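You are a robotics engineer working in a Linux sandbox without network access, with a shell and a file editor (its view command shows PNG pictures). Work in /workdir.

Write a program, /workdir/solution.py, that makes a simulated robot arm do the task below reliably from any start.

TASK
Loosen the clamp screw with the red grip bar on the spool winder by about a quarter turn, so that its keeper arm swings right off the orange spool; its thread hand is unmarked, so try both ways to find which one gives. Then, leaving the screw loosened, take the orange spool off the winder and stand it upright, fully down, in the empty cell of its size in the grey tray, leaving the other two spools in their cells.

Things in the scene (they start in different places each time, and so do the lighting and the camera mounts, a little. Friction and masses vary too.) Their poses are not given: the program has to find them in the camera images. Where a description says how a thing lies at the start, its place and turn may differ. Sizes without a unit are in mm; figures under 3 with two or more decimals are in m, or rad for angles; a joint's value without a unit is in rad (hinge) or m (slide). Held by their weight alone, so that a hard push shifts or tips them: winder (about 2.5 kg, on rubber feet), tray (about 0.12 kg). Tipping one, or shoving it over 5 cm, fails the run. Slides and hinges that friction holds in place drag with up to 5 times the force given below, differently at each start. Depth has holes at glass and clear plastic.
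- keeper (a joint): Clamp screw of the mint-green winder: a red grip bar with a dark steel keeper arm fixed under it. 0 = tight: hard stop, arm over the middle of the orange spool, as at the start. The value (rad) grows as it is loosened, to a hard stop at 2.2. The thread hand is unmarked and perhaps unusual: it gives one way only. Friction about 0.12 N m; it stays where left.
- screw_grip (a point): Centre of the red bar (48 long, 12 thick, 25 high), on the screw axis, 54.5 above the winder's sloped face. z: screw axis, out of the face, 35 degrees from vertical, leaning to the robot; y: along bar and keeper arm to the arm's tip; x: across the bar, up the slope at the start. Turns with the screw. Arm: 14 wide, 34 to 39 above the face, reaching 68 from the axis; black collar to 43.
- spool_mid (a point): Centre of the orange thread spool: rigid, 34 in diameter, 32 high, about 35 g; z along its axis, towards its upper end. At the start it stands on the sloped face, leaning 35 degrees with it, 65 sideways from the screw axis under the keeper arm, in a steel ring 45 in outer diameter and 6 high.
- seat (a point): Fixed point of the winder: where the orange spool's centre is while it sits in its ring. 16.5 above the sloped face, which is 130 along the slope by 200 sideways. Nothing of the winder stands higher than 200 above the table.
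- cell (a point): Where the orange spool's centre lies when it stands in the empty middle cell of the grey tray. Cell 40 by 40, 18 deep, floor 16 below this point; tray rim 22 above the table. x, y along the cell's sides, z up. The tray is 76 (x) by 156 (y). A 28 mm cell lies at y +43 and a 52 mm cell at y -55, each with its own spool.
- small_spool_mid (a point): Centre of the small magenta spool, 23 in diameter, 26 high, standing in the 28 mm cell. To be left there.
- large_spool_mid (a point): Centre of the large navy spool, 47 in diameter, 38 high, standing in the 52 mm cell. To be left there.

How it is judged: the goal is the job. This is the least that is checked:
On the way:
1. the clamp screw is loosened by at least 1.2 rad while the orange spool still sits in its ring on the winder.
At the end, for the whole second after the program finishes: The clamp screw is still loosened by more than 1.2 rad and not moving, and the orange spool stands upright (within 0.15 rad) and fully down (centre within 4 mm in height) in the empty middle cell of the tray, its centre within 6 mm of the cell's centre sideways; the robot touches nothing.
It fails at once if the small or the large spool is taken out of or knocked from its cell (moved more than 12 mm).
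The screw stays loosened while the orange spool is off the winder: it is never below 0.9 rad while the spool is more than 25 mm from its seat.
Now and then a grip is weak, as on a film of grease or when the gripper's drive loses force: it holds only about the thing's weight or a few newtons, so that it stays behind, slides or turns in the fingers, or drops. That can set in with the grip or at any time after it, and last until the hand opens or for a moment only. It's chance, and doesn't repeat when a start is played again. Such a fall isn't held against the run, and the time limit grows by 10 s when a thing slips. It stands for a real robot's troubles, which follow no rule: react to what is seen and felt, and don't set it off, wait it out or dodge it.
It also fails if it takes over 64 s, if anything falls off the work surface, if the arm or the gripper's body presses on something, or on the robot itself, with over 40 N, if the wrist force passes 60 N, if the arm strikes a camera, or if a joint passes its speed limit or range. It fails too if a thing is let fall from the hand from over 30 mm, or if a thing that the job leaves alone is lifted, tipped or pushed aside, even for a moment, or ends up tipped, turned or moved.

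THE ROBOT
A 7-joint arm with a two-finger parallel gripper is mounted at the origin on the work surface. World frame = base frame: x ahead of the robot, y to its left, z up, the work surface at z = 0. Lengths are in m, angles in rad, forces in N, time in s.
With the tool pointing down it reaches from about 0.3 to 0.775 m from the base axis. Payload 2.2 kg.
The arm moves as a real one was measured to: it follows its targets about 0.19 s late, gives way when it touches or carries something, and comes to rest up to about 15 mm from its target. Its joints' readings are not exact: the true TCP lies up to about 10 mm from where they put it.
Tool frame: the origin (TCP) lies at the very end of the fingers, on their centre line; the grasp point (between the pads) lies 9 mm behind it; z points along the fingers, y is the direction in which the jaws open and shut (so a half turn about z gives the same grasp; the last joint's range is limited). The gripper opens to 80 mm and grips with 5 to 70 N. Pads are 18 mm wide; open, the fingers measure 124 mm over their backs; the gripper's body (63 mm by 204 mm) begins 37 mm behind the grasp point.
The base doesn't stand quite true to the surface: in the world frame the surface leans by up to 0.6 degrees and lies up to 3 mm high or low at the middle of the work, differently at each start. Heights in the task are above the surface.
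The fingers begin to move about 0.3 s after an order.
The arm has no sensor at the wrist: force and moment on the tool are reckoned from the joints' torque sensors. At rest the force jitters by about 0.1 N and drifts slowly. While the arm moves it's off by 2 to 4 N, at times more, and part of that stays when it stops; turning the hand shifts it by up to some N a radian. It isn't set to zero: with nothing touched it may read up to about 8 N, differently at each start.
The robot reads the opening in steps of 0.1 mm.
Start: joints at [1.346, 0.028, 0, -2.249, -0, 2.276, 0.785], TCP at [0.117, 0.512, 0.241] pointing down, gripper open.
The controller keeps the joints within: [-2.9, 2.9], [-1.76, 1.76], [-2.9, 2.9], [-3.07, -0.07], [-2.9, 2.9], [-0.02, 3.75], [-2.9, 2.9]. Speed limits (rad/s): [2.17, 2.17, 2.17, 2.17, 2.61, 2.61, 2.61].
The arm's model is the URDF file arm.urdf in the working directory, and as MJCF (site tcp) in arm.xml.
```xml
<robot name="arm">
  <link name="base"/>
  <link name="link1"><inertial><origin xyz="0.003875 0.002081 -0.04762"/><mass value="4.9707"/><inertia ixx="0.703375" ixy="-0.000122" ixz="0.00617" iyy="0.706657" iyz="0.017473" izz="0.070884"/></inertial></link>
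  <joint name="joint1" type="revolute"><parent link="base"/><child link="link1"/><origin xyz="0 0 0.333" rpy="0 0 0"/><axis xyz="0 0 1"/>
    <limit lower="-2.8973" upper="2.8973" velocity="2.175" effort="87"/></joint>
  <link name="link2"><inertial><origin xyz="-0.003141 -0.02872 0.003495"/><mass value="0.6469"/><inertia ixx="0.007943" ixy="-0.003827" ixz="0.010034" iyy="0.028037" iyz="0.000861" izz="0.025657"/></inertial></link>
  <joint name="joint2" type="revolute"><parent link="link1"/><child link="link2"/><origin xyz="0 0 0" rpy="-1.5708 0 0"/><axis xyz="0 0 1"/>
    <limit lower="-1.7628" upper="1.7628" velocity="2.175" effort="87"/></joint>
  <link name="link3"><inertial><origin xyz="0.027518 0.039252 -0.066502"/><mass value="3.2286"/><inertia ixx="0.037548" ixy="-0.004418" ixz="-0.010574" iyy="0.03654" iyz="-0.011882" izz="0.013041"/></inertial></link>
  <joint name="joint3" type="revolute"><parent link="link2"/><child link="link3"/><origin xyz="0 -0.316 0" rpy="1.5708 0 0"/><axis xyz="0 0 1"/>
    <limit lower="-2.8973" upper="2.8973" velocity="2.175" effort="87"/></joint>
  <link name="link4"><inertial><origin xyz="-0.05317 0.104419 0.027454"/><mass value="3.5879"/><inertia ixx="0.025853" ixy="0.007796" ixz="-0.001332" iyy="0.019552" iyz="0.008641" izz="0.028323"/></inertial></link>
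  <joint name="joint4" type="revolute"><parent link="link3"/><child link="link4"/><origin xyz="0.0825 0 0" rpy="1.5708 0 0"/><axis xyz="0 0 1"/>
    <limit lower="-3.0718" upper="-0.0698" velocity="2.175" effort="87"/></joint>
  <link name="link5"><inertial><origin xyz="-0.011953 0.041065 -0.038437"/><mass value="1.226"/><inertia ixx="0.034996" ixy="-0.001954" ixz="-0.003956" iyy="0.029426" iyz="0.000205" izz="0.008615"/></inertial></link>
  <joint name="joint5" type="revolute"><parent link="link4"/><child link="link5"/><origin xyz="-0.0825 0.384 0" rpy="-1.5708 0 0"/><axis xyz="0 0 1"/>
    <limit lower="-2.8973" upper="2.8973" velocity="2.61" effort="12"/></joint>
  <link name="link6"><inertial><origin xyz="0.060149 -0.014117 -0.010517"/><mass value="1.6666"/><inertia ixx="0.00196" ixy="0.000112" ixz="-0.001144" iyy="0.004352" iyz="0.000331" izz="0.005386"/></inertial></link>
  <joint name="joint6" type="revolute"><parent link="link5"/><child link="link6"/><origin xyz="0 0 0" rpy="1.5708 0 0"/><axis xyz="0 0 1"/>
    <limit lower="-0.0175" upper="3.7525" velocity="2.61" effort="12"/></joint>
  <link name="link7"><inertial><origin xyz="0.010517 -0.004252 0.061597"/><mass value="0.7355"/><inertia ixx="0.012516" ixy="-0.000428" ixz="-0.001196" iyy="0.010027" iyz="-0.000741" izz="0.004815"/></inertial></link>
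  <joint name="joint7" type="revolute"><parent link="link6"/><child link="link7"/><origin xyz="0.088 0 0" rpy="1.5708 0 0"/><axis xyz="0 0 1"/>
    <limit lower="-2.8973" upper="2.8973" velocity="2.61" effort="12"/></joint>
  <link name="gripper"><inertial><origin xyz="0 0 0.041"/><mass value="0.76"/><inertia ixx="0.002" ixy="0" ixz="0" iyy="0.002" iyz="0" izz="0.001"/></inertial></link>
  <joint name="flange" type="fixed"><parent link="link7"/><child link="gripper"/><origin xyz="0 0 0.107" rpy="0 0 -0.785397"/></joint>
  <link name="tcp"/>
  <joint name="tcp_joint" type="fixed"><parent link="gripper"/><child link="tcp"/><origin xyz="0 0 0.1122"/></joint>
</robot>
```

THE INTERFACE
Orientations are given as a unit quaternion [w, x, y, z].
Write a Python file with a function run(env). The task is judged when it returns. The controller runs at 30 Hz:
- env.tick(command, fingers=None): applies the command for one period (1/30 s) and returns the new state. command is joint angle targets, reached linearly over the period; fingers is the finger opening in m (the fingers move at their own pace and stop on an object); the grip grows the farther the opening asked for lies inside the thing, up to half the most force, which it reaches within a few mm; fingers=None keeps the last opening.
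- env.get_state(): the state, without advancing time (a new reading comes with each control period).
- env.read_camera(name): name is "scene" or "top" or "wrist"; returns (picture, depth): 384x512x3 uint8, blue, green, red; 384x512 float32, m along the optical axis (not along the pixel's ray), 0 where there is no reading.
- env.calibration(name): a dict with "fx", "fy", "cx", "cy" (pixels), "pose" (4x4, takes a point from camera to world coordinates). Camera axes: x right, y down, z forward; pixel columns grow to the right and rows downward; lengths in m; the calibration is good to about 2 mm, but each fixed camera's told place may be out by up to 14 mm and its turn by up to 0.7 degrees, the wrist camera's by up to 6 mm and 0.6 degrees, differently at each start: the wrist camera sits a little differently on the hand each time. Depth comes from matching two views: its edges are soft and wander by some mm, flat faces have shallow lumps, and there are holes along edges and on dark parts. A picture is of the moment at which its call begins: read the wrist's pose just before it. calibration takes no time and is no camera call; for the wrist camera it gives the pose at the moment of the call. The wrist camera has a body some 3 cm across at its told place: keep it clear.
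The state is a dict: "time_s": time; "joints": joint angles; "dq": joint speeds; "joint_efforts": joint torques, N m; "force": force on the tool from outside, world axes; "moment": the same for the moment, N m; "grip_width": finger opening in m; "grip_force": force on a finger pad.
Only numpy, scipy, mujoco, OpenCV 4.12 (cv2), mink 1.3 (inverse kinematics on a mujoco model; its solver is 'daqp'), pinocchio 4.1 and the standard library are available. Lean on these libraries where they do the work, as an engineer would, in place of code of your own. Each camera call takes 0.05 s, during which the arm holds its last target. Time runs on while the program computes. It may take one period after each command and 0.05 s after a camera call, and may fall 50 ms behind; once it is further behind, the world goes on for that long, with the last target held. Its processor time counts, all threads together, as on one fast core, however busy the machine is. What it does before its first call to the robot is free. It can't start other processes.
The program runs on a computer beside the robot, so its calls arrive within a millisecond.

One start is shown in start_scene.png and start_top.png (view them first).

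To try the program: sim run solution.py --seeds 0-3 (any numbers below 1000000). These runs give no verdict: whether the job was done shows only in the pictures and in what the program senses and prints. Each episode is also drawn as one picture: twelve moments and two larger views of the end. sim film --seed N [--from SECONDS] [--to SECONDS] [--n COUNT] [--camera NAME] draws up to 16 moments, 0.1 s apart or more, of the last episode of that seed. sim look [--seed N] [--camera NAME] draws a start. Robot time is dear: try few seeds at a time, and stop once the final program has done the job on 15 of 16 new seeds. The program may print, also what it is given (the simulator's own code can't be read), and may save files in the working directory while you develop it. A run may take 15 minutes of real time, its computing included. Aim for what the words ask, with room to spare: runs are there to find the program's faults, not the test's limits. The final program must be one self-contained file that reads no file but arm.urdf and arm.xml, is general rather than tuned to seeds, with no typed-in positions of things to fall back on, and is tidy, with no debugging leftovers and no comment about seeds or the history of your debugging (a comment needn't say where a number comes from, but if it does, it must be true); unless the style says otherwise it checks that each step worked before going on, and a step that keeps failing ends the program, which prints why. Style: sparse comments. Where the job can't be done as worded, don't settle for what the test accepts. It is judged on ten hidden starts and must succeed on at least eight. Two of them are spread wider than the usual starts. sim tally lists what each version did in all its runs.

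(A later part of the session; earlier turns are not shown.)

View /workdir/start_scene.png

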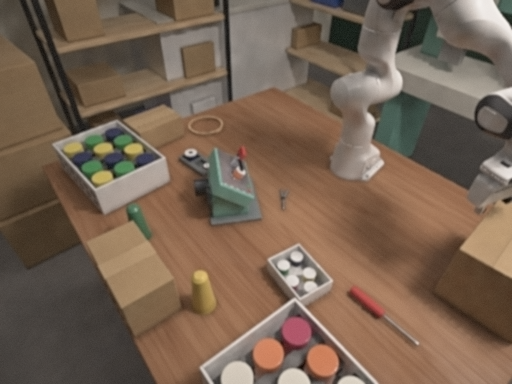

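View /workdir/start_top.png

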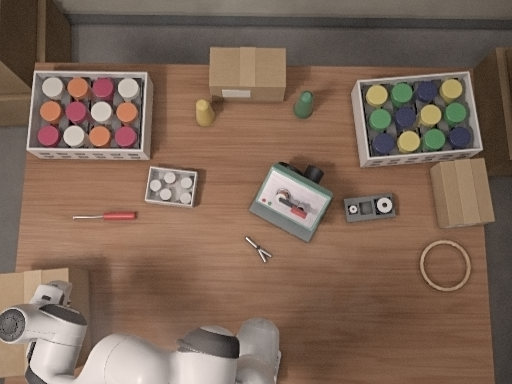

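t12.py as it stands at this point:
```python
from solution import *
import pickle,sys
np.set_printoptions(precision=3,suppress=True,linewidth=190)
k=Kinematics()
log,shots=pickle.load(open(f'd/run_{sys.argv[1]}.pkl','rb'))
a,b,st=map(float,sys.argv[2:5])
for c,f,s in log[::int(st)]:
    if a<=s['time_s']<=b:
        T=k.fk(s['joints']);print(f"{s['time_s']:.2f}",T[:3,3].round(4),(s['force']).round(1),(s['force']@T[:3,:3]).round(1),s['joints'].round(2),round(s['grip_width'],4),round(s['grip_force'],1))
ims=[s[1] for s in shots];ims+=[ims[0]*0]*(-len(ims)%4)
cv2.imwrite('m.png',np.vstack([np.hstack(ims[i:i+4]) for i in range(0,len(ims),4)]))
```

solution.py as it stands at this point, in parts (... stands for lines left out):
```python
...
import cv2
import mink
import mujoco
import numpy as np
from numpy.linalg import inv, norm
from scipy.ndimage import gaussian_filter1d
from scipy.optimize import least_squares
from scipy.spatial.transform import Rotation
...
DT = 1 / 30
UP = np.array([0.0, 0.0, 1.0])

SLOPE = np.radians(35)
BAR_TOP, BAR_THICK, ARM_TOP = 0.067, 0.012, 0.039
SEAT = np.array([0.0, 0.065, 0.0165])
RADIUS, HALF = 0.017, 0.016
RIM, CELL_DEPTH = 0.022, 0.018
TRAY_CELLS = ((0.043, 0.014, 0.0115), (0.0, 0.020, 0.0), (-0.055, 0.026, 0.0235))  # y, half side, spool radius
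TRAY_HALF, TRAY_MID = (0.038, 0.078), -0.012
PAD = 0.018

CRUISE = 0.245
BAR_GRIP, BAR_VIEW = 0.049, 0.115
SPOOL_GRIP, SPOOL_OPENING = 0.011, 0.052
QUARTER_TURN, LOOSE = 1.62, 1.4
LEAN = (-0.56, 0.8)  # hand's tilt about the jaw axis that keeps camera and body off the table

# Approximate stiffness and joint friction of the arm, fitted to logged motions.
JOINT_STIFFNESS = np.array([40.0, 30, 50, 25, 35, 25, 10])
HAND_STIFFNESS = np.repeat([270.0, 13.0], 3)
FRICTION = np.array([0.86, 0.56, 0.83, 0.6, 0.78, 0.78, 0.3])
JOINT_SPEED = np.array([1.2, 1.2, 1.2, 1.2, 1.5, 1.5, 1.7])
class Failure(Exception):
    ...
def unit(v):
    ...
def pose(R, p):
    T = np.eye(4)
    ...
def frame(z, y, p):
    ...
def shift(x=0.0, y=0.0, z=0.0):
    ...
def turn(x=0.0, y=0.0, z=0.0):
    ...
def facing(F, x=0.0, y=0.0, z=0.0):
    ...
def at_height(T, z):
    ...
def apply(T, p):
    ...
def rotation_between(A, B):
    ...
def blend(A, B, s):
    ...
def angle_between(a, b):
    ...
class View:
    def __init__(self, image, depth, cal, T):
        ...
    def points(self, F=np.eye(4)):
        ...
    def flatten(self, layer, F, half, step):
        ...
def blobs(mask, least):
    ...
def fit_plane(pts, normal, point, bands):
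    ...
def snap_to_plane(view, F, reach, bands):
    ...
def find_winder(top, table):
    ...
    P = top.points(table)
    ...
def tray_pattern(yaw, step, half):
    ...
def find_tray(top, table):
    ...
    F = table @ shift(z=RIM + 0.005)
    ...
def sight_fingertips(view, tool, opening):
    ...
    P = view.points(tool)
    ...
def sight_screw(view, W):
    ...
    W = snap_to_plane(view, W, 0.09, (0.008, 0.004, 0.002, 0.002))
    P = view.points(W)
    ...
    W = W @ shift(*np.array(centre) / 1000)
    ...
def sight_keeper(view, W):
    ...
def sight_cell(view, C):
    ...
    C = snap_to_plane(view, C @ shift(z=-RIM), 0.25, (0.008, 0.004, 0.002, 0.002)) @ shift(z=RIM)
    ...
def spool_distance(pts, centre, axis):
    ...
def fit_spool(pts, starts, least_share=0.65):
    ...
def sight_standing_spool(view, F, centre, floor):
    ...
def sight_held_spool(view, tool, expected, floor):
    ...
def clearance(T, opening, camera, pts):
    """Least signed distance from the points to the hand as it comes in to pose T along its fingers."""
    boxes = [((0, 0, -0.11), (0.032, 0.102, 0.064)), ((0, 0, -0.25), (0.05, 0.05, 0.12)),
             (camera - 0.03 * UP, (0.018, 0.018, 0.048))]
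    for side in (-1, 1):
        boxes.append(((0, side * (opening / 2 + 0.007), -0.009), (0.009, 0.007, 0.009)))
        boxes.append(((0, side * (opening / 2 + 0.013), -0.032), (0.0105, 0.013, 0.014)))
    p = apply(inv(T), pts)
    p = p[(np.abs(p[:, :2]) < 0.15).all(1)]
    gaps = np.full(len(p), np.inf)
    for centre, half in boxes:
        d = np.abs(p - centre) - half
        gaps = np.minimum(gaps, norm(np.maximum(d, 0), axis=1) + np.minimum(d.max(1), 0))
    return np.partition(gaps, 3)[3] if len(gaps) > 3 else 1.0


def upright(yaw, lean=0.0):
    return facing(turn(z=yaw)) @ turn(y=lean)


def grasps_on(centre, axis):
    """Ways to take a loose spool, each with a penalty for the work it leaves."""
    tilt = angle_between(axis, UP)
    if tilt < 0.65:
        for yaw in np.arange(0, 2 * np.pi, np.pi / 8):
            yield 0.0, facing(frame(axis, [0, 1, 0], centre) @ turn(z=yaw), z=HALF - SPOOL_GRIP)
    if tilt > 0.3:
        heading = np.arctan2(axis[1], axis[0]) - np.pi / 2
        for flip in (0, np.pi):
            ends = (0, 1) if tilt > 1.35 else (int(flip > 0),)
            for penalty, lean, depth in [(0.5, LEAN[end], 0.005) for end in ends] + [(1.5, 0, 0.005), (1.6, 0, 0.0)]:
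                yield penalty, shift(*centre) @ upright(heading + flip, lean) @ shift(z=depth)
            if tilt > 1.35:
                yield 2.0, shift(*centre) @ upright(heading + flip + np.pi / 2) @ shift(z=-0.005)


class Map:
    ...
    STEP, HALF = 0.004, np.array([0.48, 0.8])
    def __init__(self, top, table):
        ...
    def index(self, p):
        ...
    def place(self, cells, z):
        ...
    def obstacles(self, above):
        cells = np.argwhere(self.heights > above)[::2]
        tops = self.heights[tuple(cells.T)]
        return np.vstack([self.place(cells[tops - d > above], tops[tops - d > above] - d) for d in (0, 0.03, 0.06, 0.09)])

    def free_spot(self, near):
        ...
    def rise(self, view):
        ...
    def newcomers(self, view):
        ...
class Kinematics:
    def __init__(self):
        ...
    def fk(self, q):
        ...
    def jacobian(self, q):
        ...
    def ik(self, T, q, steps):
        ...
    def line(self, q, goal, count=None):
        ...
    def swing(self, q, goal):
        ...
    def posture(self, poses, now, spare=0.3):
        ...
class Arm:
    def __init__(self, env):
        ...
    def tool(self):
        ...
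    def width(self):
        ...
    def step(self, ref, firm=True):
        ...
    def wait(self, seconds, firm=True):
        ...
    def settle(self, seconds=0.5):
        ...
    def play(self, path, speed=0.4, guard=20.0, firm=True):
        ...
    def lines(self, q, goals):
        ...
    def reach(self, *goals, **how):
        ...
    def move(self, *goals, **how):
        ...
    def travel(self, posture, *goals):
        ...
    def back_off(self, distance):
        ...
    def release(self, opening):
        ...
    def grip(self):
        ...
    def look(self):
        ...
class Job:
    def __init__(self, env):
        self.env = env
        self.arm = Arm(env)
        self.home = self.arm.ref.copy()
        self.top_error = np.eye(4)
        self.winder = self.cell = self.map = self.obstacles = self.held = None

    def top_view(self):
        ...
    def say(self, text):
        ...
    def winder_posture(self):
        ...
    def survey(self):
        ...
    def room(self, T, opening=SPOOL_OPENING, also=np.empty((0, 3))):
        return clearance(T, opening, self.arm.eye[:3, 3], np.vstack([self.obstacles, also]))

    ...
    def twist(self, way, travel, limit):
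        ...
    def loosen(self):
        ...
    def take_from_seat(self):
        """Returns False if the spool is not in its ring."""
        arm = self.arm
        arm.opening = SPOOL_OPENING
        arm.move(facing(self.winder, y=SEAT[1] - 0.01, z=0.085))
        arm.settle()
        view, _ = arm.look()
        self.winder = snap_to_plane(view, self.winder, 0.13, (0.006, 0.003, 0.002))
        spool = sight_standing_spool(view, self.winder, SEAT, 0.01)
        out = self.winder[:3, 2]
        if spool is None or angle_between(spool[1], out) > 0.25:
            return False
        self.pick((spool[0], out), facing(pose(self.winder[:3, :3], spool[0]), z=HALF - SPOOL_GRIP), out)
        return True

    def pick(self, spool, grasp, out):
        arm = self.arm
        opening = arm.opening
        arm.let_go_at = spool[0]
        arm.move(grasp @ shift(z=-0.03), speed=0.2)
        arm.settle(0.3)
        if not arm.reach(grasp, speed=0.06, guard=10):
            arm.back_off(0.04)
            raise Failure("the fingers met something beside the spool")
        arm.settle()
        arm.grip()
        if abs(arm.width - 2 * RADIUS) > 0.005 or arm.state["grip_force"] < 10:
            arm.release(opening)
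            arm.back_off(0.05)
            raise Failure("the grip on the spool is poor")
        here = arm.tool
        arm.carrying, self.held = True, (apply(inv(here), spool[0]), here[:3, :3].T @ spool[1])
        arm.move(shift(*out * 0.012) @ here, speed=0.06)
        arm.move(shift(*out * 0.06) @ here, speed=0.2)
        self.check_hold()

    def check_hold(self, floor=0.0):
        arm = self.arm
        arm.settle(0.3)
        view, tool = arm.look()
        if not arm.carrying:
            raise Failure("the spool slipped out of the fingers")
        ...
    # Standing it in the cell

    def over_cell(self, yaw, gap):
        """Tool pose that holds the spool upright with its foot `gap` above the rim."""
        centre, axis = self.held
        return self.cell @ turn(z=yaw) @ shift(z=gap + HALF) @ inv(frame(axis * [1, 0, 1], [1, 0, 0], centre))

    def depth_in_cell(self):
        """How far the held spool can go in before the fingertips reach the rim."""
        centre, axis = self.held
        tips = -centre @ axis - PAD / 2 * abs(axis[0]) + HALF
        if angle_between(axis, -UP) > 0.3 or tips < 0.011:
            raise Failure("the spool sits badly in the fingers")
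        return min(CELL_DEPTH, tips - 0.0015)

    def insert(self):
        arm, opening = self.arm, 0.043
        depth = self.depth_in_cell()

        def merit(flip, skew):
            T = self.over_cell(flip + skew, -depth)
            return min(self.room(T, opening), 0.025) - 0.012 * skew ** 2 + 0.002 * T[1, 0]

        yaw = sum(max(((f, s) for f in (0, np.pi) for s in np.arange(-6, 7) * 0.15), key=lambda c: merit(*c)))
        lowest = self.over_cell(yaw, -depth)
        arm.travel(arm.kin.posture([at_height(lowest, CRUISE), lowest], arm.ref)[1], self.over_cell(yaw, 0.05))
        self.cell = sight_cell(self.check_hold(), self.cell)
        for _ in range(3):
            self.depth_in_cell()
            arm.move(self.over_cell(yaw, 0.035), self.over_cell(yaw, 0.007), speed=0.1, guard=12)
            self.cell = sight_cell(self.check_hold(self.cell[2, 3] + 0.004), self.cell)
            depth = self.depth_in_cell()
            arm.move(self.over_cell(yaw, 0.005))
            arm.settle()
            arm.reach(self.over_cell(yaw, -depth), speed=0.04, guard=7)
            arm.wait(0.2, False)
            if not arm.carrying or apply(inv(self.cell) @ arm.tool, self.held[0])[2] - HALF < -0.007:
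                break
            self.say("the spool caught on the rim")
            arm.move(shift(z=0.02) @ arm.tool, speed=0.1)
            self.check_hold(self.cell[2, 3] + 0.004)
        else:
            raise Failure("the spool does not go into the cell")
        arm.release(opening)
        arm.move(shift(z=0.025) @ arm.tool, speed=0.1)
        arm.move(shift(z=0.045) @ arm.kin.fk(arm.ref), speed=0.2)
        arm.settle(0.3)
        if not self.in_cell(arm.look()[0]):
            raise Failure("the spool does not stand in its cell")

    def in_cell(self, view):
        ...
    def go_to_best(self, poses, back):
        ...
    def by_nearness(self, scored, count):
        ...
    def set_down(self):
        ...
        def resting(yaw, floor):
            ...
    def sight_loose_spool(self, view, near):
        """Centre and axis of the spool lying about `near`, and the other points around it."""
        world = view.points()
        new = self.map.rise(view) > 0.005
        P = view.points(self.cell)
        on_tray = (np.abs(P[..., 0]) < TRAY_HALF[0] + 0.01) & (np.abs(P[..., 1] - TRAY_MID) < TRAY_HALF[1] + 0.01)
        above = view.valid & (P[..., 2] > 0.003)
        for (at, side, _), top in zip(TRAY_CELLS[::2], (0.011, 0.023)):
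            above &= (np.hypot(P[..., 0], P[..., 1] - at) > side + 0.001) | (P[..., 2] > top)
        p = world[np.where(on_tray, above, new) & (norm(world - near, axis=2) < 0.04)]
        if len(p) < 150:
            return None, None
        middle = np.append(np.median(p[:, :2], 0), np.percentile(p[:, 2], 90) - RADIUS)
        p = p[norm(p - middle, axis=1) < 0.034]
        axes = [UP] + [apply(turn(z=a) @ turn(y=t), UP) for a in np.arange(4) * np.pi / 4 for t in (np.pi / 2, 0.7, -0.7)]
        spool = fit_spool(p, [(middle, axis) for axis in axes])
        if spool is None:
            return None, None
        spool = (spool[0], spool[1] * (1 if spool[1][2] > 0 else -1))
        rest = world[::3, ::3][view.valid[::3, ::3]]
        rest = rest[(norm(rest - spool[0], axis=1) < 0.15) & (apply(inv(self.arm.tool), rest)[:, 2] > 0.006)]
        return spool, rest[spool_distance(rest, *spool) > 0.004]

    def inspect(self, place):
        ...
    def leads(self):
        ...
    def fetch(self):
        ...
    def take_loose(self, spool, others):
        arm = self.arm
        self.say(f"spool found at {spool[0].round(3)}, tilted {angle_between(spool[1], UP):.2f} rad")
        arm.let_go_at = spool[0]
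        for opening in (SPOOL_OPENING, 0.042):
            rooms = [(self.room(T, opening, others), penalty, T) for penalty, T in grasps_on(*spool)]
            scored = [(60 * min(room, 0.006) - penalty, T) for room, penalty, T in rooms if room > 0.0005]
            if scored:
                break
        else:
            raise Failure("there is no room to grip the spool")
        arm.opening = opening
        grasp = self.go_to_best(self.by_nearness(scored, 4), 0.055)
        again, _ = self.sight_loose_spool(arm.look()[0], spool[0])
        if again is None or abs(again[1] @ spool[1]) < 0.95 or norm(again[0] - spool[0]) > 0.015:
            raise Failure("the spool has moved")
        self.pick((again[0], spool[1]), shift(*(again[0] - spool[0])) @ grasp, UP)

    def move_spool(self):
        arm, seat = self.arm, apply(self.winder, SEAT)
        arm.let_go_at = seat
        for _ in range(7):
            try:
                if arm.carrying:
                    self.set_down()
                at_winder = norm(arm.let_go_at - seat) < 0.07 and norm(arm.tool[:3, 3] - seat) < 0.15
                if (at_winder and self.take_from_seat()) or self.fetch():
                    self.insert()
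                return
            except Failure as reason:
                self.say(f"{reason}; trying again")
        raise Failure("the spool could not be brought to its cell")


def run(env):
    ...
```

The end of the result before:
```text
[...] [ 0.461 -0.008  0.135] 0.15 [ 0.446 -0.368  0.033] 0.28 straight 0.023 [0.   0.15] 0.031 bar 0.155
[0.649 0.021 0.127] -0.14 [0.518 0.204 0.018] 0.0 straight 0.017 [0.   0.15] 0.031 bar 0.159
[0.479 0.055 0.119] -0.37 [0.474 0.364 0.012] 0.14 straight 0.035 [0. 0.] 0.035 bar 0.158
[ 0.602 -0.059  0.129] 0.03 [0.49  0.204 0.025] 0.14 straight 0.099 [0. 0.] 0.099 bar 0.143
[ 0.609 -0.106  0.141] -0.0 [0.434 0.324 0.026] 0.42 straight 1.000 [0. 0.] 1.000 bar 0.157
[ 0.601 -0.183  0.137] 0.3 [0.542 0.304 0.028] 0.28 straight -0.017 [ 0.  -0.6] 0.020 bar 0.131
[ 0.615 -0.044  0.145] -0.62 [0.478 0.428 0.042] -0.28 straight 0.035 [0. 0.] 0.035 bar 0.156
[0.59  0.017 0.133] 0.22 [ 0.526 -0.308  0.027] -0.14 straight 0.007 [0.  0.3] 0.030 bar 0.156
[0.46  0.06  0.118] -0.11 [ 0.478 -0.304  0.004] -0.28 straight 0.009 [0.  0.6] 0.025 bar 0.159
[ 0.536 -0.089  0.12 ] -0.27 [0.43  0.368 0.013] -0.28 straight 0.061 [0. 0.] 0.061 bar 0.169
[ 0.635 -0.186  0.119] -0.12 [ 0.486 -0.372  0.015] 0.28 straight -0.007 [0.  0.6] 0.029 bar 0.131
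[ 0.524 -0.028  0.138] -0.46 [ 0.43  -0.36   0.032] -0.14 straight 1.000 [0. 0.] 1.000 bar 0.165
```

```bash
cd /workdir; cat > t14.py <<'E'
from solution import *
import pickle,glob
np.set_printoptions(precision=3,suppress=True,linewidth=170)
cam=np.array([.075,-.011,-.091])
f=sorted(glob.glob('d/start*'))[8]
im,d,c=pickle.load(open(f,'rb'))['top'];top=View(im,d,c,c['pose']);print(c['pose'][0,3])
table = snap_to_plane(top, shift(0.45), 0.45, (0.02, 0.01, 0.007, 0.007));C=find_tray(top,table);ob=Map(top,table).obstacles(.055)
print([(round(sk,2),round(clearance(facing(C@turn(z=sk),z=.022),.043,cam,ob),3)) for sk in np.arange(-21,21)*.15])
cv2.imwrite('m.png',cv2.resize(im[40:280,:320],None,fx=3,fy=3,interpolation=cv2.INTER_CUBIC))
log,shots=pickle.load(open('d/run_0.1927.pkl','rb'))
n,im,d,c,s=shots[0];top=View(im,d,c,c['pose']);table = snap_to_plane(top, shift(0.45), 0.45, (0.02, 0.01, 0.007, 0.007));C=find_tray(top,table);W=find_winder(top,table);ob=Map(top,table).obstacles(.055)
n,im,d,c,s=shots[1];W2,_=sight_screw(View(im,d,c,c['pose']),W);E=shift(*(W2-W)[:3,3]);ob=apply(E,ob);C=E@C
n,im,d,c,s=shots[5];v=View(im,d,c,c['pose']);C2=sight_cell(v,C);print((C2-C)[:3,3])
p=v.points()[v.valid];p=p[(p[:,2]>.055)&(p[:,0]>.59)];print(p.min(0),p.max(0));o=ob[(ob[:,0]>.58)&(ob[:,0]<.66)&(ob[:,1]<-.28)&(ob[:,1]>-.42)];print(o.min(0),o.max(0))
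for sk in (0,.3,.6,.9):print(sk,[clearance(facing(C2@turn(z=sk),z=.003),.043,cam,x) for x in (p,ob)])
E
python t14.py
```

View /workdir/m.png

```text
0.22047827393887248
[(np.float64(-3.15), np.float64(-0.014)), (np.float64(-3.0), np.float64(-0.014)), (np.float64(-2.85), np.float64(-0.014)), (np.float64(-2.7), np.float64(-0.012)), (np.float64(-2.55), np.float64(-0.012)), (np.float64(-2.4), np.float64(-0.009)), (np.float64(-2.25), np.float64(-0.009)), (np.float64(-2.1), np.float64(-0.007)), (np.float64(-1.95), np.float64(0.003)), (np.float64(-1.8), np.float64(0.01)), (np.float64(-1.65), np.float64(0.01)), (np.float64(-1.5), np.float64(0.011)), (np.float64(-1.35), np.float64(0.012)), (np.float64(-1.2), np.float64(0.009)), (np.float64(-1.05), np.float64(-0.001)), (np.float64(-0.9), np.float64(-0.006)), (np.float64(-0.75), np.float64(-0.009)), (np.float64(-0.6), np.float64(-0.01)), (np.float64(-0.45), np.float64(-0.012)), (np.float64(-0.3), np.float64(-0.014)), (np.float64(-0.15), np.float64(-0.014)), (np.float64(0.0), np.float64(-0.014)), (np.float64(0.15), np.float64(-0.014)), (np.float64(0.3), np.float64(-0.014)), (np.float64(0.45), np.float64(-0.012)), (np.float64(0.6), np.float64(-0.012)), (np.float64(0.75), np.float64(-0.009)), (np.float64(0.9), np.float64(-0.009)), (np.float64(1.05), np.float64(-0.006)), (np.float64(1.2), np.float64(0.004)), (np.float64(1.35), np.float64(0.013)), (np.float64(1.5), np.float64(0.024)), (np.float64(1.65), np.float64(0.023)), (np.float64(1.8), np.float64(0.017)), (np.float64(1.95), np.float64(0.009)), (np.float64(2.1), np.float64(-0.002)), (np.float64(2.25), np.float64(-0.006)), (np.float64(2.4), np.float64(-0.009)), (np.float64(2.55), np.float64(-0.01)), (np.float64(2.7), np.float64(-0.012)), (np.float64(2.85), np.float64(-0.014)), (np.float64(3.0), np.float64(-0.014))]
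[-0.003  0.001  0.001]
[ 0.59  -0.424  0.055] [ 0.633 -0.355  0.114]
[ 0.589 -0.419  0.055] [ 0.657 -0.347  0.106]
0 [np.float64(-0.02470205730992589), np.float64(-0.02157847825566815)]
0.3 [np.float64(-0.002795982557990656), np.float64(-0.004514649413931843)]
0.6 [np.float64(0.016366370638642685), np.float64(0.013153970620080505)]
0.9 [np.float64(0.031117496469195066), np.float64(0.03003292591979266)]
```

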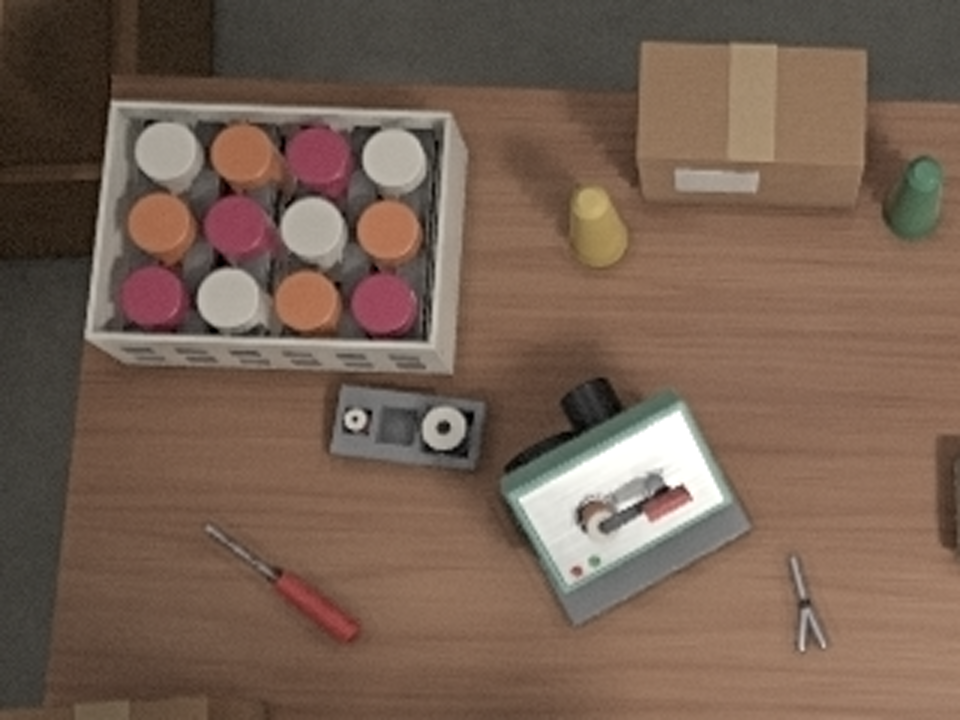

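```bash
cd /workdir; cat > ed.py <<'E'
s=open('solution.py').read()
def rep(a,b):
    global s
    assert s.count(a)>=1,a
    s=s.replace(a,b)
def between(a,b,new):
    global s
    i=s.index(a);j=s.index(b,i) if b else len(s)
    s=s[:i]+new+s[j:]
def save(): open('solution.py','w').write(s)
E
python - <<'E'
exec(open('ed.py').read())
rep("SPOOL_GRIP, SPOOL_OPENING = 0.011, 0.052\n","SPOOL_GRIP, SHALLOW_GRIP = 0.011, 0.007\nSPOOL_OPENING, CELL_OPENING = 0.052, 0.043\n")
rep("TRAY_HALF, TRAY_MID = (0.038, 0.078), -0.012\n","TRAY_HALF, TRAY_MID = (0.038, 0.078), -0.012\nLARGE_TOP = 0.020  # above the rim\n")
rep("tops = self.heights[tuple(cells.T)]\n","tops = self.heights[tuple(cells.T)] + 0.008  # thin walls read low\n")
rep("def grasps_on(centre, axis):",'''def crosswise(yaw):
    """Whether jaws at this yaw over the cell reach over the neighbouring spools."""
    return abs(np.sin(yaw)) > 0.8


def grasps_on(centre, axis, grip):''')
rep("turn(z=yaw), z=HALF - SPOOL_GRIP)","turn(z=yaw), z=HALF - grip)")
rep("grasps_on(*spool)","grasps_on(*spool, self.grip_depth)")
rep("spool[0]), z=HALF - SPOOL_GRIP), out)","spool[0]), z=HALF - self.grip_depth), out)")
rep("        self.winder = self.cell = self.map = self.obstacles = self.held = None\n","        self.winder = self.cell = self.map = self.obstacles = None\n        self.grip_depth = SPOOL_GRIP\n        self.held = (UP * (HALF - SPOOL_GRIP), -UP)\n")
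between("    def depth_in_cell","        else:\n            raise Failure(\"the spool does not go",'''    def depth_in_cell(self, yaw):
        """How far the held spool can go in before the fingertips reach the rim or the large spool."""
        centre, axis = self.held
        tips = HALF - centre @ axis - PAD / 2 * abs(axis[0])
        depth = min(CELL_DEPTH, tips - 0.002 - LARGE_TOP * crosswise(yaw))
        if angle_between(axis, -UP) > 0.3 or depth < (-0.002 if crosswise(yaw) else 0.009):
            raise Failure("the spool sits badly in the fingers")
        return depth

    def cell_yaws(self):
        """The hand's yaws over the cell that leave it the most room."""
        def merit(yaw):
            T = self.over_cell(yaw, 0.0 if crosswise(yaw) else -CELL_DEPTH)
            return min(self.room(T, CELL_OPENING), 0.022) - 0.01 * min(np.sin(yaw) ** 2, 0.7) - 0.01 * crosswise(yaw)

        scored = sorted(((merit(yaw), yaw) for yaw in np.arange(42) * np.pi / 21), reverse=True)
        best, yaw = scored[0]
        return [yaw] + [other for score, other in scored if np.cos(other - yaw) < -0.8 and score > best - 0.002][:1]

    def insert(self):
        arm, plans = self.arm, []
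        for yaw in self.cell_yaws():
            lowest = self.over_cell(yaw, -self.depth_in_cell(yaw))
            plans.append((*arm.kin.posture([at_height(lowest, CRUISE), lowest], arm.ref), yaw))
        _, posture, yaw = min(plans, key=lambda plan: plan[0])
        arm.travel(posture, self.over_cell(yaw, 0.06))
        self.cell = sight_cell(self.check_hold(), self.cell)
        for _ in range(3):
            gap = max(0.007, 0.005 - self.depth_in_cell(yaw))
            arm.move(self.over_cell(yaw, 0.04), self.over_cell(yaw, gap), speed=0.1, guard=12)
            self.cell = sight_cell(self.check_hold(self.cell[2, 3] + 0.004), self.cell)
            depth = self.depth_in_cell(yaw)
            arm.move(self.over_cell(yaw, gap - 0.002))
            arm.settle()
            arm.reach(self.over_cell(yaw, -depth), speed=0.04, guard=7)
            arm.wait(0.2, False)
            reached = HALF - apply(inv(self.cell) @ arm.tool, self.held[0])[2]
            if not arm.carrying or reached > min(0.007, depth - 0.002):
                break
            self.say("the spool caught on the rim")
            arm.move(shift(z=0.02) @ arm.tool, speed=0.1)
            self.check_hold(self.cell[2, 3] + 0.004)
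''')
rep("        arm.release(opening)\n        arm.move(shift(z=0.025)","        arm.release(CELL_OPENING)\n        arm.move(shift(z=0.025)")
rep("        arm.let_go_at = seat\n","        arm.let_go_at = seat\n        if crosswise(self.cell_yaws()[0]):\n            self.grip_depth = SHALLOW_GRIP\n")
rep("(0.011, 0.023)):","(0.011, LARGE_TOP + 0.003)):")
rep('''        return clearance(T, opening, self.arm.eye[:3, 3], np.vstack([self.obstacles, also]))''','''        near = self.obstacles[(np.abs(self.obstacles[:, :2] - T[:2, 3]) < 0.3).all(1)]
        return clearance(T, opening, self.arm.eye[:3, 3], np.vstack([near, also]))''')
rep("        p = apply(inv(T), pts)","        p = apply(inv(T), pts)") if False else None
save()
E
cat > wrap.txt <<'E'

_run = run
FAULT = None
def _trace(cls,name,fmt):
    f=getattr(cls,name)
    def g(self,*a,**k):
        r=f(self,*a,**k);self.say('      . '+name+' '+fmt(self,a,r));return r
    setattr(cls,name,g)
_trace(Job,'check_hold',lambda s,a,r:f"{(s.held[0]*1e3).round(1)} {s.held[1].round(2)} w={s.arm.width:.4f} f={s.arm.state['grip_force']:.0f} cell={s.cell[:3,3].round(4)}")
_trace(Job,'twist',lambda s,a,r:f"{a[0]} {r} w={s.arm.width:.4f} f={s.arm.state['grip_force']:.0f}")
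_trace(Job,'cell_yaws',lambda s,a,r:str(np.round(r,2)))
_trace(Job,'set_down',lambda s,a,r:str(s.arm.let_go_at.round(3)))
_trace(Job,'inspect',lambda s,a,r:str(np.round(a[0],3)))
def run(env):
    import pickle, traceback
    log=[];shots=[];F={}
    class Spy:
        def get_state(s): return env.get_state()
        def calibration(s,n): return env.calibration(n)
        def tick(s,c,f=None):
            if FAULT and log: f=FAULT(F,log[-1][2],f,shots)
            st=env.tick(c,f);log.append((np.array(c),f,st));return st
        def read_camera(s,n):
            st=env.get_state();c=env.calibration(n);im,d=env.read_camera(n);shots.append((n,im,d,c,st));return im,d
    try: _run(Spy())
    except Exception: traceback.print_exc(file=__import__('sys').stdout)
    tag=f"{shots[0][3]['pose'][0,3]:.4f}";print('tag',tag)
    pickle.dump((log,shots),open(f'/workdir/d/run_{tag}.pkl','wb'))
E
cat solution.py wrap.txt > ex.py; sim run ex.py --seeds 1,8,9,5
```

```text
seed 1: ran (26.58 s, 0.48 s of it while the program computed)
  peaks (forces smoothed over 0.04 s; joint_speed as a share of its limit): {'wrist_N': 5.95, 'joint_speed': 0.66}
  printed:
      7.3 s        . twist 1 False w=0.0118 f=35
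      9.9 s        . twist -1 True w=0.0118 f=35
     12.3 s  keeper arm at -1.61 rad
     12.3 s        . cell_yaws [0.9]
     17.9 s        . check_hold [ 0.8 -0.1  5.4] [ 0. -0. -1.] w=0.0332 f=35 cell=[ 0.5251 -0.3475  0.0226]
     17.9 s        . cell_yaws [0.9]
     20.4 s        . check_hold [ 0.8 -0.1  5.5] [-0.01 -0.01 -1.  ] w=0.0332 f=35 cell=[ 0.5251 -0.3475  0.0226]
     21.6 s        . check_hold [ 0.9 -0.1  5.5] [-0.  0. -1.] w=0.0332 f=35 cell=[ 0.5212 -0.3483  0.0208]
     25.2 s  spool 4.3 mm off centre, -0.2 mm in height, tilted 0.01 rad
     25.2 s  done
    tag 0.1927
seed 8: ran (26.92 s, 0.46 s of it while the program computed)
  peaks (forces smoothed over 0.04 s; joint_speed as a share of its limit): {'wrist_N': 5.87, 'joint_speed': 0.67}
  printed:
      6.9 s        . twist 1 False w=0.0118 f=35
      9.5 s        . twist -1 True w=0.0118 f=35
     12.0 s  keeper arm at -1.61 rad
     12.0 s        . cell_yaws [1.65]
     17.6 s        . check_hold [-0.7  0.1 11.7] [ 0.    0.01 -1.  ] w=0.0330 f=35 cell=[0.5504 0.3956 0.0208]
     17.6 s        . cell_yaws [1.65]
     20.7 s        . check_hold [-0.6  0.2 11.8] [ 0.01  0.01 -1.  ] w=0.0330 f=35 cell=[0.5504 0.3956 0.0208]
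     22.1 s        . check_hold [-0.6  0.1 11.8] [ 0.    0.02 -1.  ] w=0.0330 f=35 cell=[0.5538 0.3949 0.0237]
     25.5 s  spool 4.8 mm off centre, +0.1 mm in height, tilted 0.00 rad
     25.5 s  done
    tag 0.2205
seed 9: ran (27.14 s, 0.54 s of it while the program computed)
  peaks (forces smoothed over 0.04 s; joint_speed as a share of its limit): {'wrist_N': 6.73, 'joint_speed': 0.66}
  printed:
      7.2 s        . twist 1 False w=0.0118 f=35
      9.8 s        . twist -1 True w=0.0118 f=35
     12.2 s  keeper arm at -1.60 rad
     12.2 s        . cell_yaws [3.14 0.  ]
     17.6 s        . check_hold [-0.6  0.2  5.1] [ 0.  0. -1.] w=0.0332 f=35 cell=[0.4466 0.4127 0.0217]
     17.6 s        . cell_yaws [3.14 0.  ]
     20.6 s        . check_hold [-0.7  0.3  5.1] [ 0.  0. -1.] w=0.0332 f=35 cell=[0.4466 0.4127 0.0217]
     22.1 s        . check_hold [-0.7  0.3  5.1] [ 0. -0. -1.] w=0.0332 f=35 cell=[0.441  0.414  0.0218]
     25.7 s  spool 0.5 mm off centre, +0.1 mm in height, tilted 0.00 rad
     25.7 s  done
    tag 0.2097
seed 5: ran (27.39 s, 0.49 s of it while the program computed)
  peaks (forces smoothed over 0.04 s; joint_speed as a share of its limit): {'wrist_N': 9.54, 'joint_speed': 0.66}
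  printed:
      7.2 s        . twist 1 False w=0.0118 f=35
      9.8 s        . twist -1 True w=0.0118 f=35
     12.2 s  keeper arm at -1.61 rad
     12.2 s        . cell_yaws [3.14 0.  ]
     17.7 s        . check_hold [-0.   0.3  5.1] [-0.   -0.01 -1.  ] w=0.0332 f=35 cell=[0.435  0.2352 0.0234]
     17.7 s        . cell_yaws [3.14 0.  ]
     20.7 s        . check_hold [-0.1  0.3  5.2] [-0.  0. -1.] w=0.0332 f=35 cell=[0.435  0.2352 0.0234]
     22.2 s        . check_hold [-0.1  0.3  5. ] [ 0.  0. -1.] w=0.0332 f=35 cell=[0.433  0.2388 0.023 ]
     25.9 s  spool 1.6 mm off centre, +0.1 mm in height, tilted 0.01 rad
     25.9 s  done
    tag 0.1931
seed 1 drawn, picture: /workdir/pics/film_37_1.png
seed 5 drawn, picture: /workdir/pics/film_37_5.png
seed 8 drawn, picture: /workdir/pics/film_37_8.png
seed 9 drawn, picture: /workdir/pics/film_37_9.png
4 run
```

```bash
cd /workdir; cat > t15.py <<'E'
from solution import *
import pickle,sys
np.set_printoptions(precision=3,suppress=True,linewidth=190)
k=Kinematics();rows=[]
for t in ('0.1927','0.2205','0.1931'):
    log,shots=pickle.load(open(f'd/run_{t}.pkl','rb'))
    rows.append(np.hstack([s[1] for s in shots[-4:]]))
cv2.imwrite('m3.png',np.vstack(rows))
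E
python t15.py; python t12.py 0.1927 21.6 24.4 3;  python t12.py 0.2205 13.8 17 3
```

View /workdir/m3.png

```text
21.79 [ 0.521 -0.347  0.049] [ 2.1  2.3 -0.3] [-0.1  3.2  0.3] [ 1.76 -0.9  -2.28 -1.86 -0.96  2.31 -1.67] 0.0332 35.0
21.89 [ 0.522 -0.347  0.049] [0.2 1.2 0.5] [ 0.6  1.  -0.5] [ 1.76 -0.9  -2.28 -1.86 -0.96  2.31 -1.66] 0.0332 35.0
21.99 [ 0.521 -0.347  0.048] [ 0.7  0.8 -3.3] [0.1 1.1 3.3] [ 1.76 -0.9  -2.28 -1.86 -0.96  2.31 -1.65] 0.0332 35.0
22.09 [ 0.521 -0.346  0.048] [ 2.2  1.6 -0.8] [-0.6  2.7  0.8] [ 1.77 -0.9  -2.28 -1.86 -0.96  2.31 -1.65] 0.0332 35.0
22.19 [ 0.522 -0.347  0.048] [ 1.4  1.5 -1.4] [-0.1  2.1  1.4] [ 1.76 -0.9  -2.28 -1.86 -0.96  2.31 -1.65] 0.0332 35.0
22.29 [ 0.521 -0.347  0.047] [ 1.7  1.1 -0.2] [-0.5  1.9  0.2] [ 1.77 -0.91 -2.29 -1.86 -0.96  2.31 -1.65] 0.0332 35.0
22.39 [ 0.52  -0.347  0.045] [2.3 2.5 1. ] [-0.2  3.4 -1.1] [ 1.77 -0.91 -2.29 -1.86 -0.96  2.31 -1.65] 0.0332 35.0
22.49 [ 0.52  -0.347  0.04 ] [1.7 1.4 1.7] [-0.4  2.2 -1.7] [ 1.77 -0.91 -2.3  -1.85 -0.97  2.31 -1.65] 0.0332 35.0
22.59 [ 0.52  -0.346  0.035] [0.7 2.9 1.2] [ 1.4  2.6 -1.3] [ 1.78 -0.92 -2.3  -1.85 -0.97  2.32 -1.65] 0.0332 35.0
22.69 [ 0.52  -0.347  0.031] [ 3.4  2.  -0.9] [-1.2  3.8  0.9] [ 1.78 -0.93 -2.31 -1.84 -0.98  2.32 -1.64] 0.0332 35.0
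22.79 [ 0.521 -0.347  0.028] [2.3 1.3 0.4] [-0.9  2.5 -0.4] [ 1.79 -0.94 -2.32 -1.84 -0.98  2.33 -1.64] 0.0332 35.0
22.89 [ 0.521 -0.347  0.025] [-2.8  4.3 12.4] [  4.7   1.2 -12.5] [ 1.79 -0.94 -2.32 -1.84 -0.99  2.33 -1.64] 0.0332 43.4
22.99 [ 0.521 -0.348  0.025] [0.8 2.1 0.2] [ 0.7  2.1 -0.2] [ 1.79 -0.95 -2.32 -1.84 -0.99  2.33 -1.64] 0.0332 35.0
23.09 [ 0.522 -0.348  0.025] [0.4 4.2 0. ] [ 2.4  3.4 -0.1] [ 1.79 -0.95 -2.32 -1.84 -0.99  2.33 -1.64] 0.0332 35.0
23.19 [ 0.523 -0.348  0.027] [ 2.5  3.3 -0.5] [0.3 4.2 0.4] [ 1.79 -0.95 -2.31 -1.84 -0.99  2.33 -1.64] 0.0332 35.0
23.29 [ 0.523 -0.348  0.028] [ 3.2  1.4 -1.6] [-1.5  3.2  1.6] [ 1.79 -0.94 -2.31 -1.84 -0.99  2.33 -1.64] 0.0332 35.0
23.39 [ 0.523 -0.348  0.028] [ 3.1  1.1 -1.5] [-1.6  2.9  1.5] [ 1.79 -0.94 -2.31 -1.84 -0.99  2.33 -1.64] 0.0332 35.0
23.49 [ 0.523 -0.348  0.028] [ 2.9  2.  -1. ] [-0.9  3.4  1. ] [ 1.79 -0.94 -2.31 -1.84 -0.99  2.33 -1.64] 0.0332 35.0
23.59 [ 0.523 -0.348  0.028] [ 3.   2.5 -1.5] [-0.6  3.9  1.5] [ 1.79 -0.94 -2.31 -1.84 -0.99  2.33 -1.64] 0.0332 35.0
23.69 [ 0.523 -0.348  0.028] [ 3.5  2.  -1.8] [-1.3  3.8  1.8] [ 1.79 -0.94 -2.31 -1.84 -0.99  2.33 -1.64] 0.0394 0.0
23.79 [ 0.523 -0.348  0.028] [ 3.   1.9 -1.5] [-1.   3.5  1.5] [ 1.79 -0.94 -2.31 -1.84 -0.99  2.33 -1.64] 0.0426 0.0
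23.89 [ 0.524 -0.348  0.028] [ 2.3  1.8 -2.6] [-0.5  2.9  2.6] [ 1.79 -0.94 -2.31 -1.83 -0.99  2.33 -1.64] 0.0429 0.0
23.99 [ 0.526 -0.348  0.033] [ 0.7  3.2 -3.4] [1.7 2.9 3.3] [ 1.78 -0.94 -2.3  -1.83 -0.98  2.33 -1.64] 0.0429 0.0
24.09 [ 0.527 -0.349  0.044] [ 0.3  1.6 -2.5] [0.9 1.4 2.4] [ 1.77 -0.93 -2.28 -1.84 -0.97  2.31 -1.65] 0.0431 0.0
24.19 [ 0.527 -0.352  0.054] [ 4.   2.1 -0.1] [-1.6  4.2  0.2] [ 1.76 -0.91 -2.27 -1.84 -0.96  2.3  -1.66] 0.0431 0.0
24.29 [ 0.525 -0.35   0.055] [ 2.5  1.8 -0.4] [-0.6  3.   0.4] [ 1.76 -0.9  -2.27 -1.85 -0.96  2.3  -1.66] 0.0431 0.0
24.39 [ 0.524 -0.347  0.052] [ 1.1  2.8 -3.4] [1.1 2.9 3.3] [ 1.76 -0.9  -2.27 -1.85 -0.96  2.3  -1.66] 0.0431 0.0
13.89 [0.417 0.15  0.175] [ 2.2 -1.8  0.6] [-2.8  1.   0.1] [ 1.6  -0.7  -1.6  -2.69 -1.95  2.83  0.34] 0.0519 0.0
13.99 [0.418 0.147 0.175] [ 3.6 -0.  -1.2] [-1.9  1.7  2.7] [ 1.6  -0.7  -1.6  -2.69 -1.95  2.83  0.34] 0.0519 0.0
14.09 [0.418 0.148 0.175] [ 2.2  0.7 -0.4] [-0.5  1.6  1.6] [ 1.6  -0.7  -1.6  -2.69 -1.95  2.83  0.34] 0.0519 0.0
14.19 [0.418 0.148 0.175] [ 2.7 -1.2  0.3] [-2.5  1.5  0.8] [ 1.6  -0.7  -1.6  -2.69 -1.95  2.83  0.34] 0.0519 0.0
14.29 [0.418 0.148 0.175] [ 2.9 -1.1  0.6] [-2.5  1.9  0.7] [ 1.6  -0.7  -1.6  -2.69 -1.95  2.83  0.34] 0.0519 0.0
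14.39 [0.417 0.148 0.174] [ 4.3 -2.2  0.3] [-4.1  2.2  1.3] [ 1.6  -0.7  -1.6  -2.69 -1.95  2.83  0.34] 0.0519 0.0
14.49 [0.418 0.148 0.172] [3.  0.3 2.1] [-1.4  3.4 -0.1] [ 1.61 -0.7  -1.61 -2.69 -1.96  2.83  0.35] 0.0519 0.0
14.59 [0.42  0.149 0.169] [3.4 0.8 1. ] [-1.2  3.2  1.1] [ 1.63 -0.71 -1.63 -2.68 -1.98  2.82  0.36] 0.0519 0.0
14.69 [0.423 0.151 0.164] [ 2.7 -1.6  2.6] [-2.8  2.6 -1.3] [ 1.67 -0.72 -1.66 -2.66 -2.    2.81  0.37] 0.0519 0.0
14.79 [0.426 0.153 0.16 ] [ 2.6 -0.6  1.8] [-1.9  2.6 -0.4] [ 1.7  -0.73 -1.69 -2.65 -2.02  2.79  0.39] 0.0519 0.0
14.89 [0.429 0.155 0.155] [ 2.5 -1.1  1.5] [-2.3  2.1 -0.3] [ 1.73 -0.75 -1.71 -2.64 -2.04  2.78  0.39] 0.0519 0.0
14.99 [0.431 0.157 0.152] [-0.  -0.4  0.8] [-0.3  0.3 -0.8] [ 1.75 -0.76 -1.73 -2.63 -2.05  2.77  0.4 ] 0.0519 0.0
15.09 [0.432 0.158 0.151] [ 2.8 -2.8  2.2] [-3.8  2.  -1.2] [ 1.76 -0.77 -1.73 -2.62 -2.05  2.77  0.4 ] 0.0519 0.0
15.19 [0.432 0.158 0.15 ] [ 2.1 -2.2  3.5] [-3.   2.5 -2.5] [ 1.76 -0.77 -1.74 -2.62 -2.06  2.77  0.4 ] 0.0519 0.0
15.29 [0.432 0.158 0.15 ] [ 2.3 -1.8  3.9] [-2.8  3.  -2.6] [ 1.76 -0.77 -1.74 -2.62 -2.06  2.77  0.4 ] 0.0519 0.0
15.39 [0.432 0.158 0.15 ] [ 2.  -1.8  3.3] [-2.6  2.6 -2.2] [ 1.76 -0.77 -1.74 -2.62 -2.06  2.77  0.4 ] 0.0519 0.0
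15.49 [0.432 0.158 0.15 ] [ 2.3 -1.8  3.3] [-2.8  2.7 -2.1] [ 1.76 -0.77 -1.74 -2.62 -2.06  2.77  0.4 ] 0.0519 0.0
15.59 [0.432 0.158 0.15 ] [ 2.2 -1.6  3.2] [-2.6  2.7 -2. ] [ 1.76 -0.77 -1.74 -2.62 -2.06  2.77  0.4 ] 0.0519 0.0
15.69 [0.432 0.158 0.15 ] [ 2.2 -1.9  2.9] [-2.8  2.4 -1.8] [ 1.76 -0.77 -1.74 -2.62 -2.06  2.77  0.4 ] 0.0509 0.0
15.79 [0.432 0.158 0.15 ] [ 2.3 -1.7  3.3] [-2.8  2.7 -2. ] [ 1.76 -0.77 -1.74 -2.62 -2.06  2.77  0.4 ] 0.0427 0.0
15.89 [0.432 0.158 0.15 ] [ 2.5 -1.4  3.4] [-2.6  3.1 -2. ] [ 1.76 -0.77 -1.74 -2.62 -2.06  2.77  0.4 ] 0.0332 34.6
15.99 [0.432 0.158 0.15 ] [ 2.8 -1.3  2.5] [-2.6  2.8 -1.1] [ 1.76 -0.77 -1.74 -2.62 -2.06  2.77  0.4 ] 0.0331 35.0
16.09 [0.432 0.158 0.15 ] [ 2.8 -1.5  2.4] [-2.8  2.7 -1. ] [ 1.76 -0.77 -1.74 -2.62 -2.06  2.77  0.4 ] 0.0331 26.2
16.19 [0.432 0.158 0.151] [ 2.6 -1.7  1.3] [-2.8  1.8 -0.3] [ 1.76 -0.77 -1.74 -2.62 -2.06  2.77  0.4 ] 0.0338 2.3
16.29 [0.432 0.158 0.154] [ 0.7 -1.6 -1.6] [-1.7 -1.2  1.1] [ 1.75 -0.77 -1.73 -2.63 -2.05  2.77  0.4 ] 0.0331 35.3
16.39 [0.429 0.157 0.158] [2.7 0.4 0.4] [-1.   2.3  1.1] [ 1.72 -0.76 -1.7  -2.64 -2.03  2.78  0.39] 0.033 35.0
16.49 [0.427 0.153 0.161] [2.  0.5 1.4] [-0.6  2.4  0. ] [ 1.7  -0.75 -1.69 -2.65 -2.03  2.79  0.38] 0.033 35.0
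16.59 [0.427 0.153 0.16 ] [4.  0.5 0.1] [-1.8  3.   2.1] [ 1.7  -0.74 -1.69 -2.65 -2.02  2.79  0.38] 0.033 35.0
16.69 [0.426 0.155 0.16 ] [ 3.3 -2.1  1.1] [-3.5  2.   0.1] [ 1.7  -0.74 -1.69 -2.65 -2.02  2.79  0.38] 0.033 35.0
16.79 [0.427 0.155 0.163] [ 1.3 -1.3 -1.3] [-1.8 -0.5  1.3] [ 1.7  -0.74 -1.68 -2.65 -2.01  2.79  0.38] 0.033 35.0
16.89 [0.424 0.154 0.17 ] [ 4.4  0.3 -1.8] [-2.1  2.1  3.7] [ 1.66 -0.73 -1.65 -2.66 -1.98  2.81  0.36] 0.033 35.0
16.99 [0.419 0.153 0.182] [ 3.4 -1.7 -0. ] [-3.3  1.5  1.2] [ 1.59 -0.71 -1.58 -2.69 -1.93  2.83  0.32] 0.033 35.0
```

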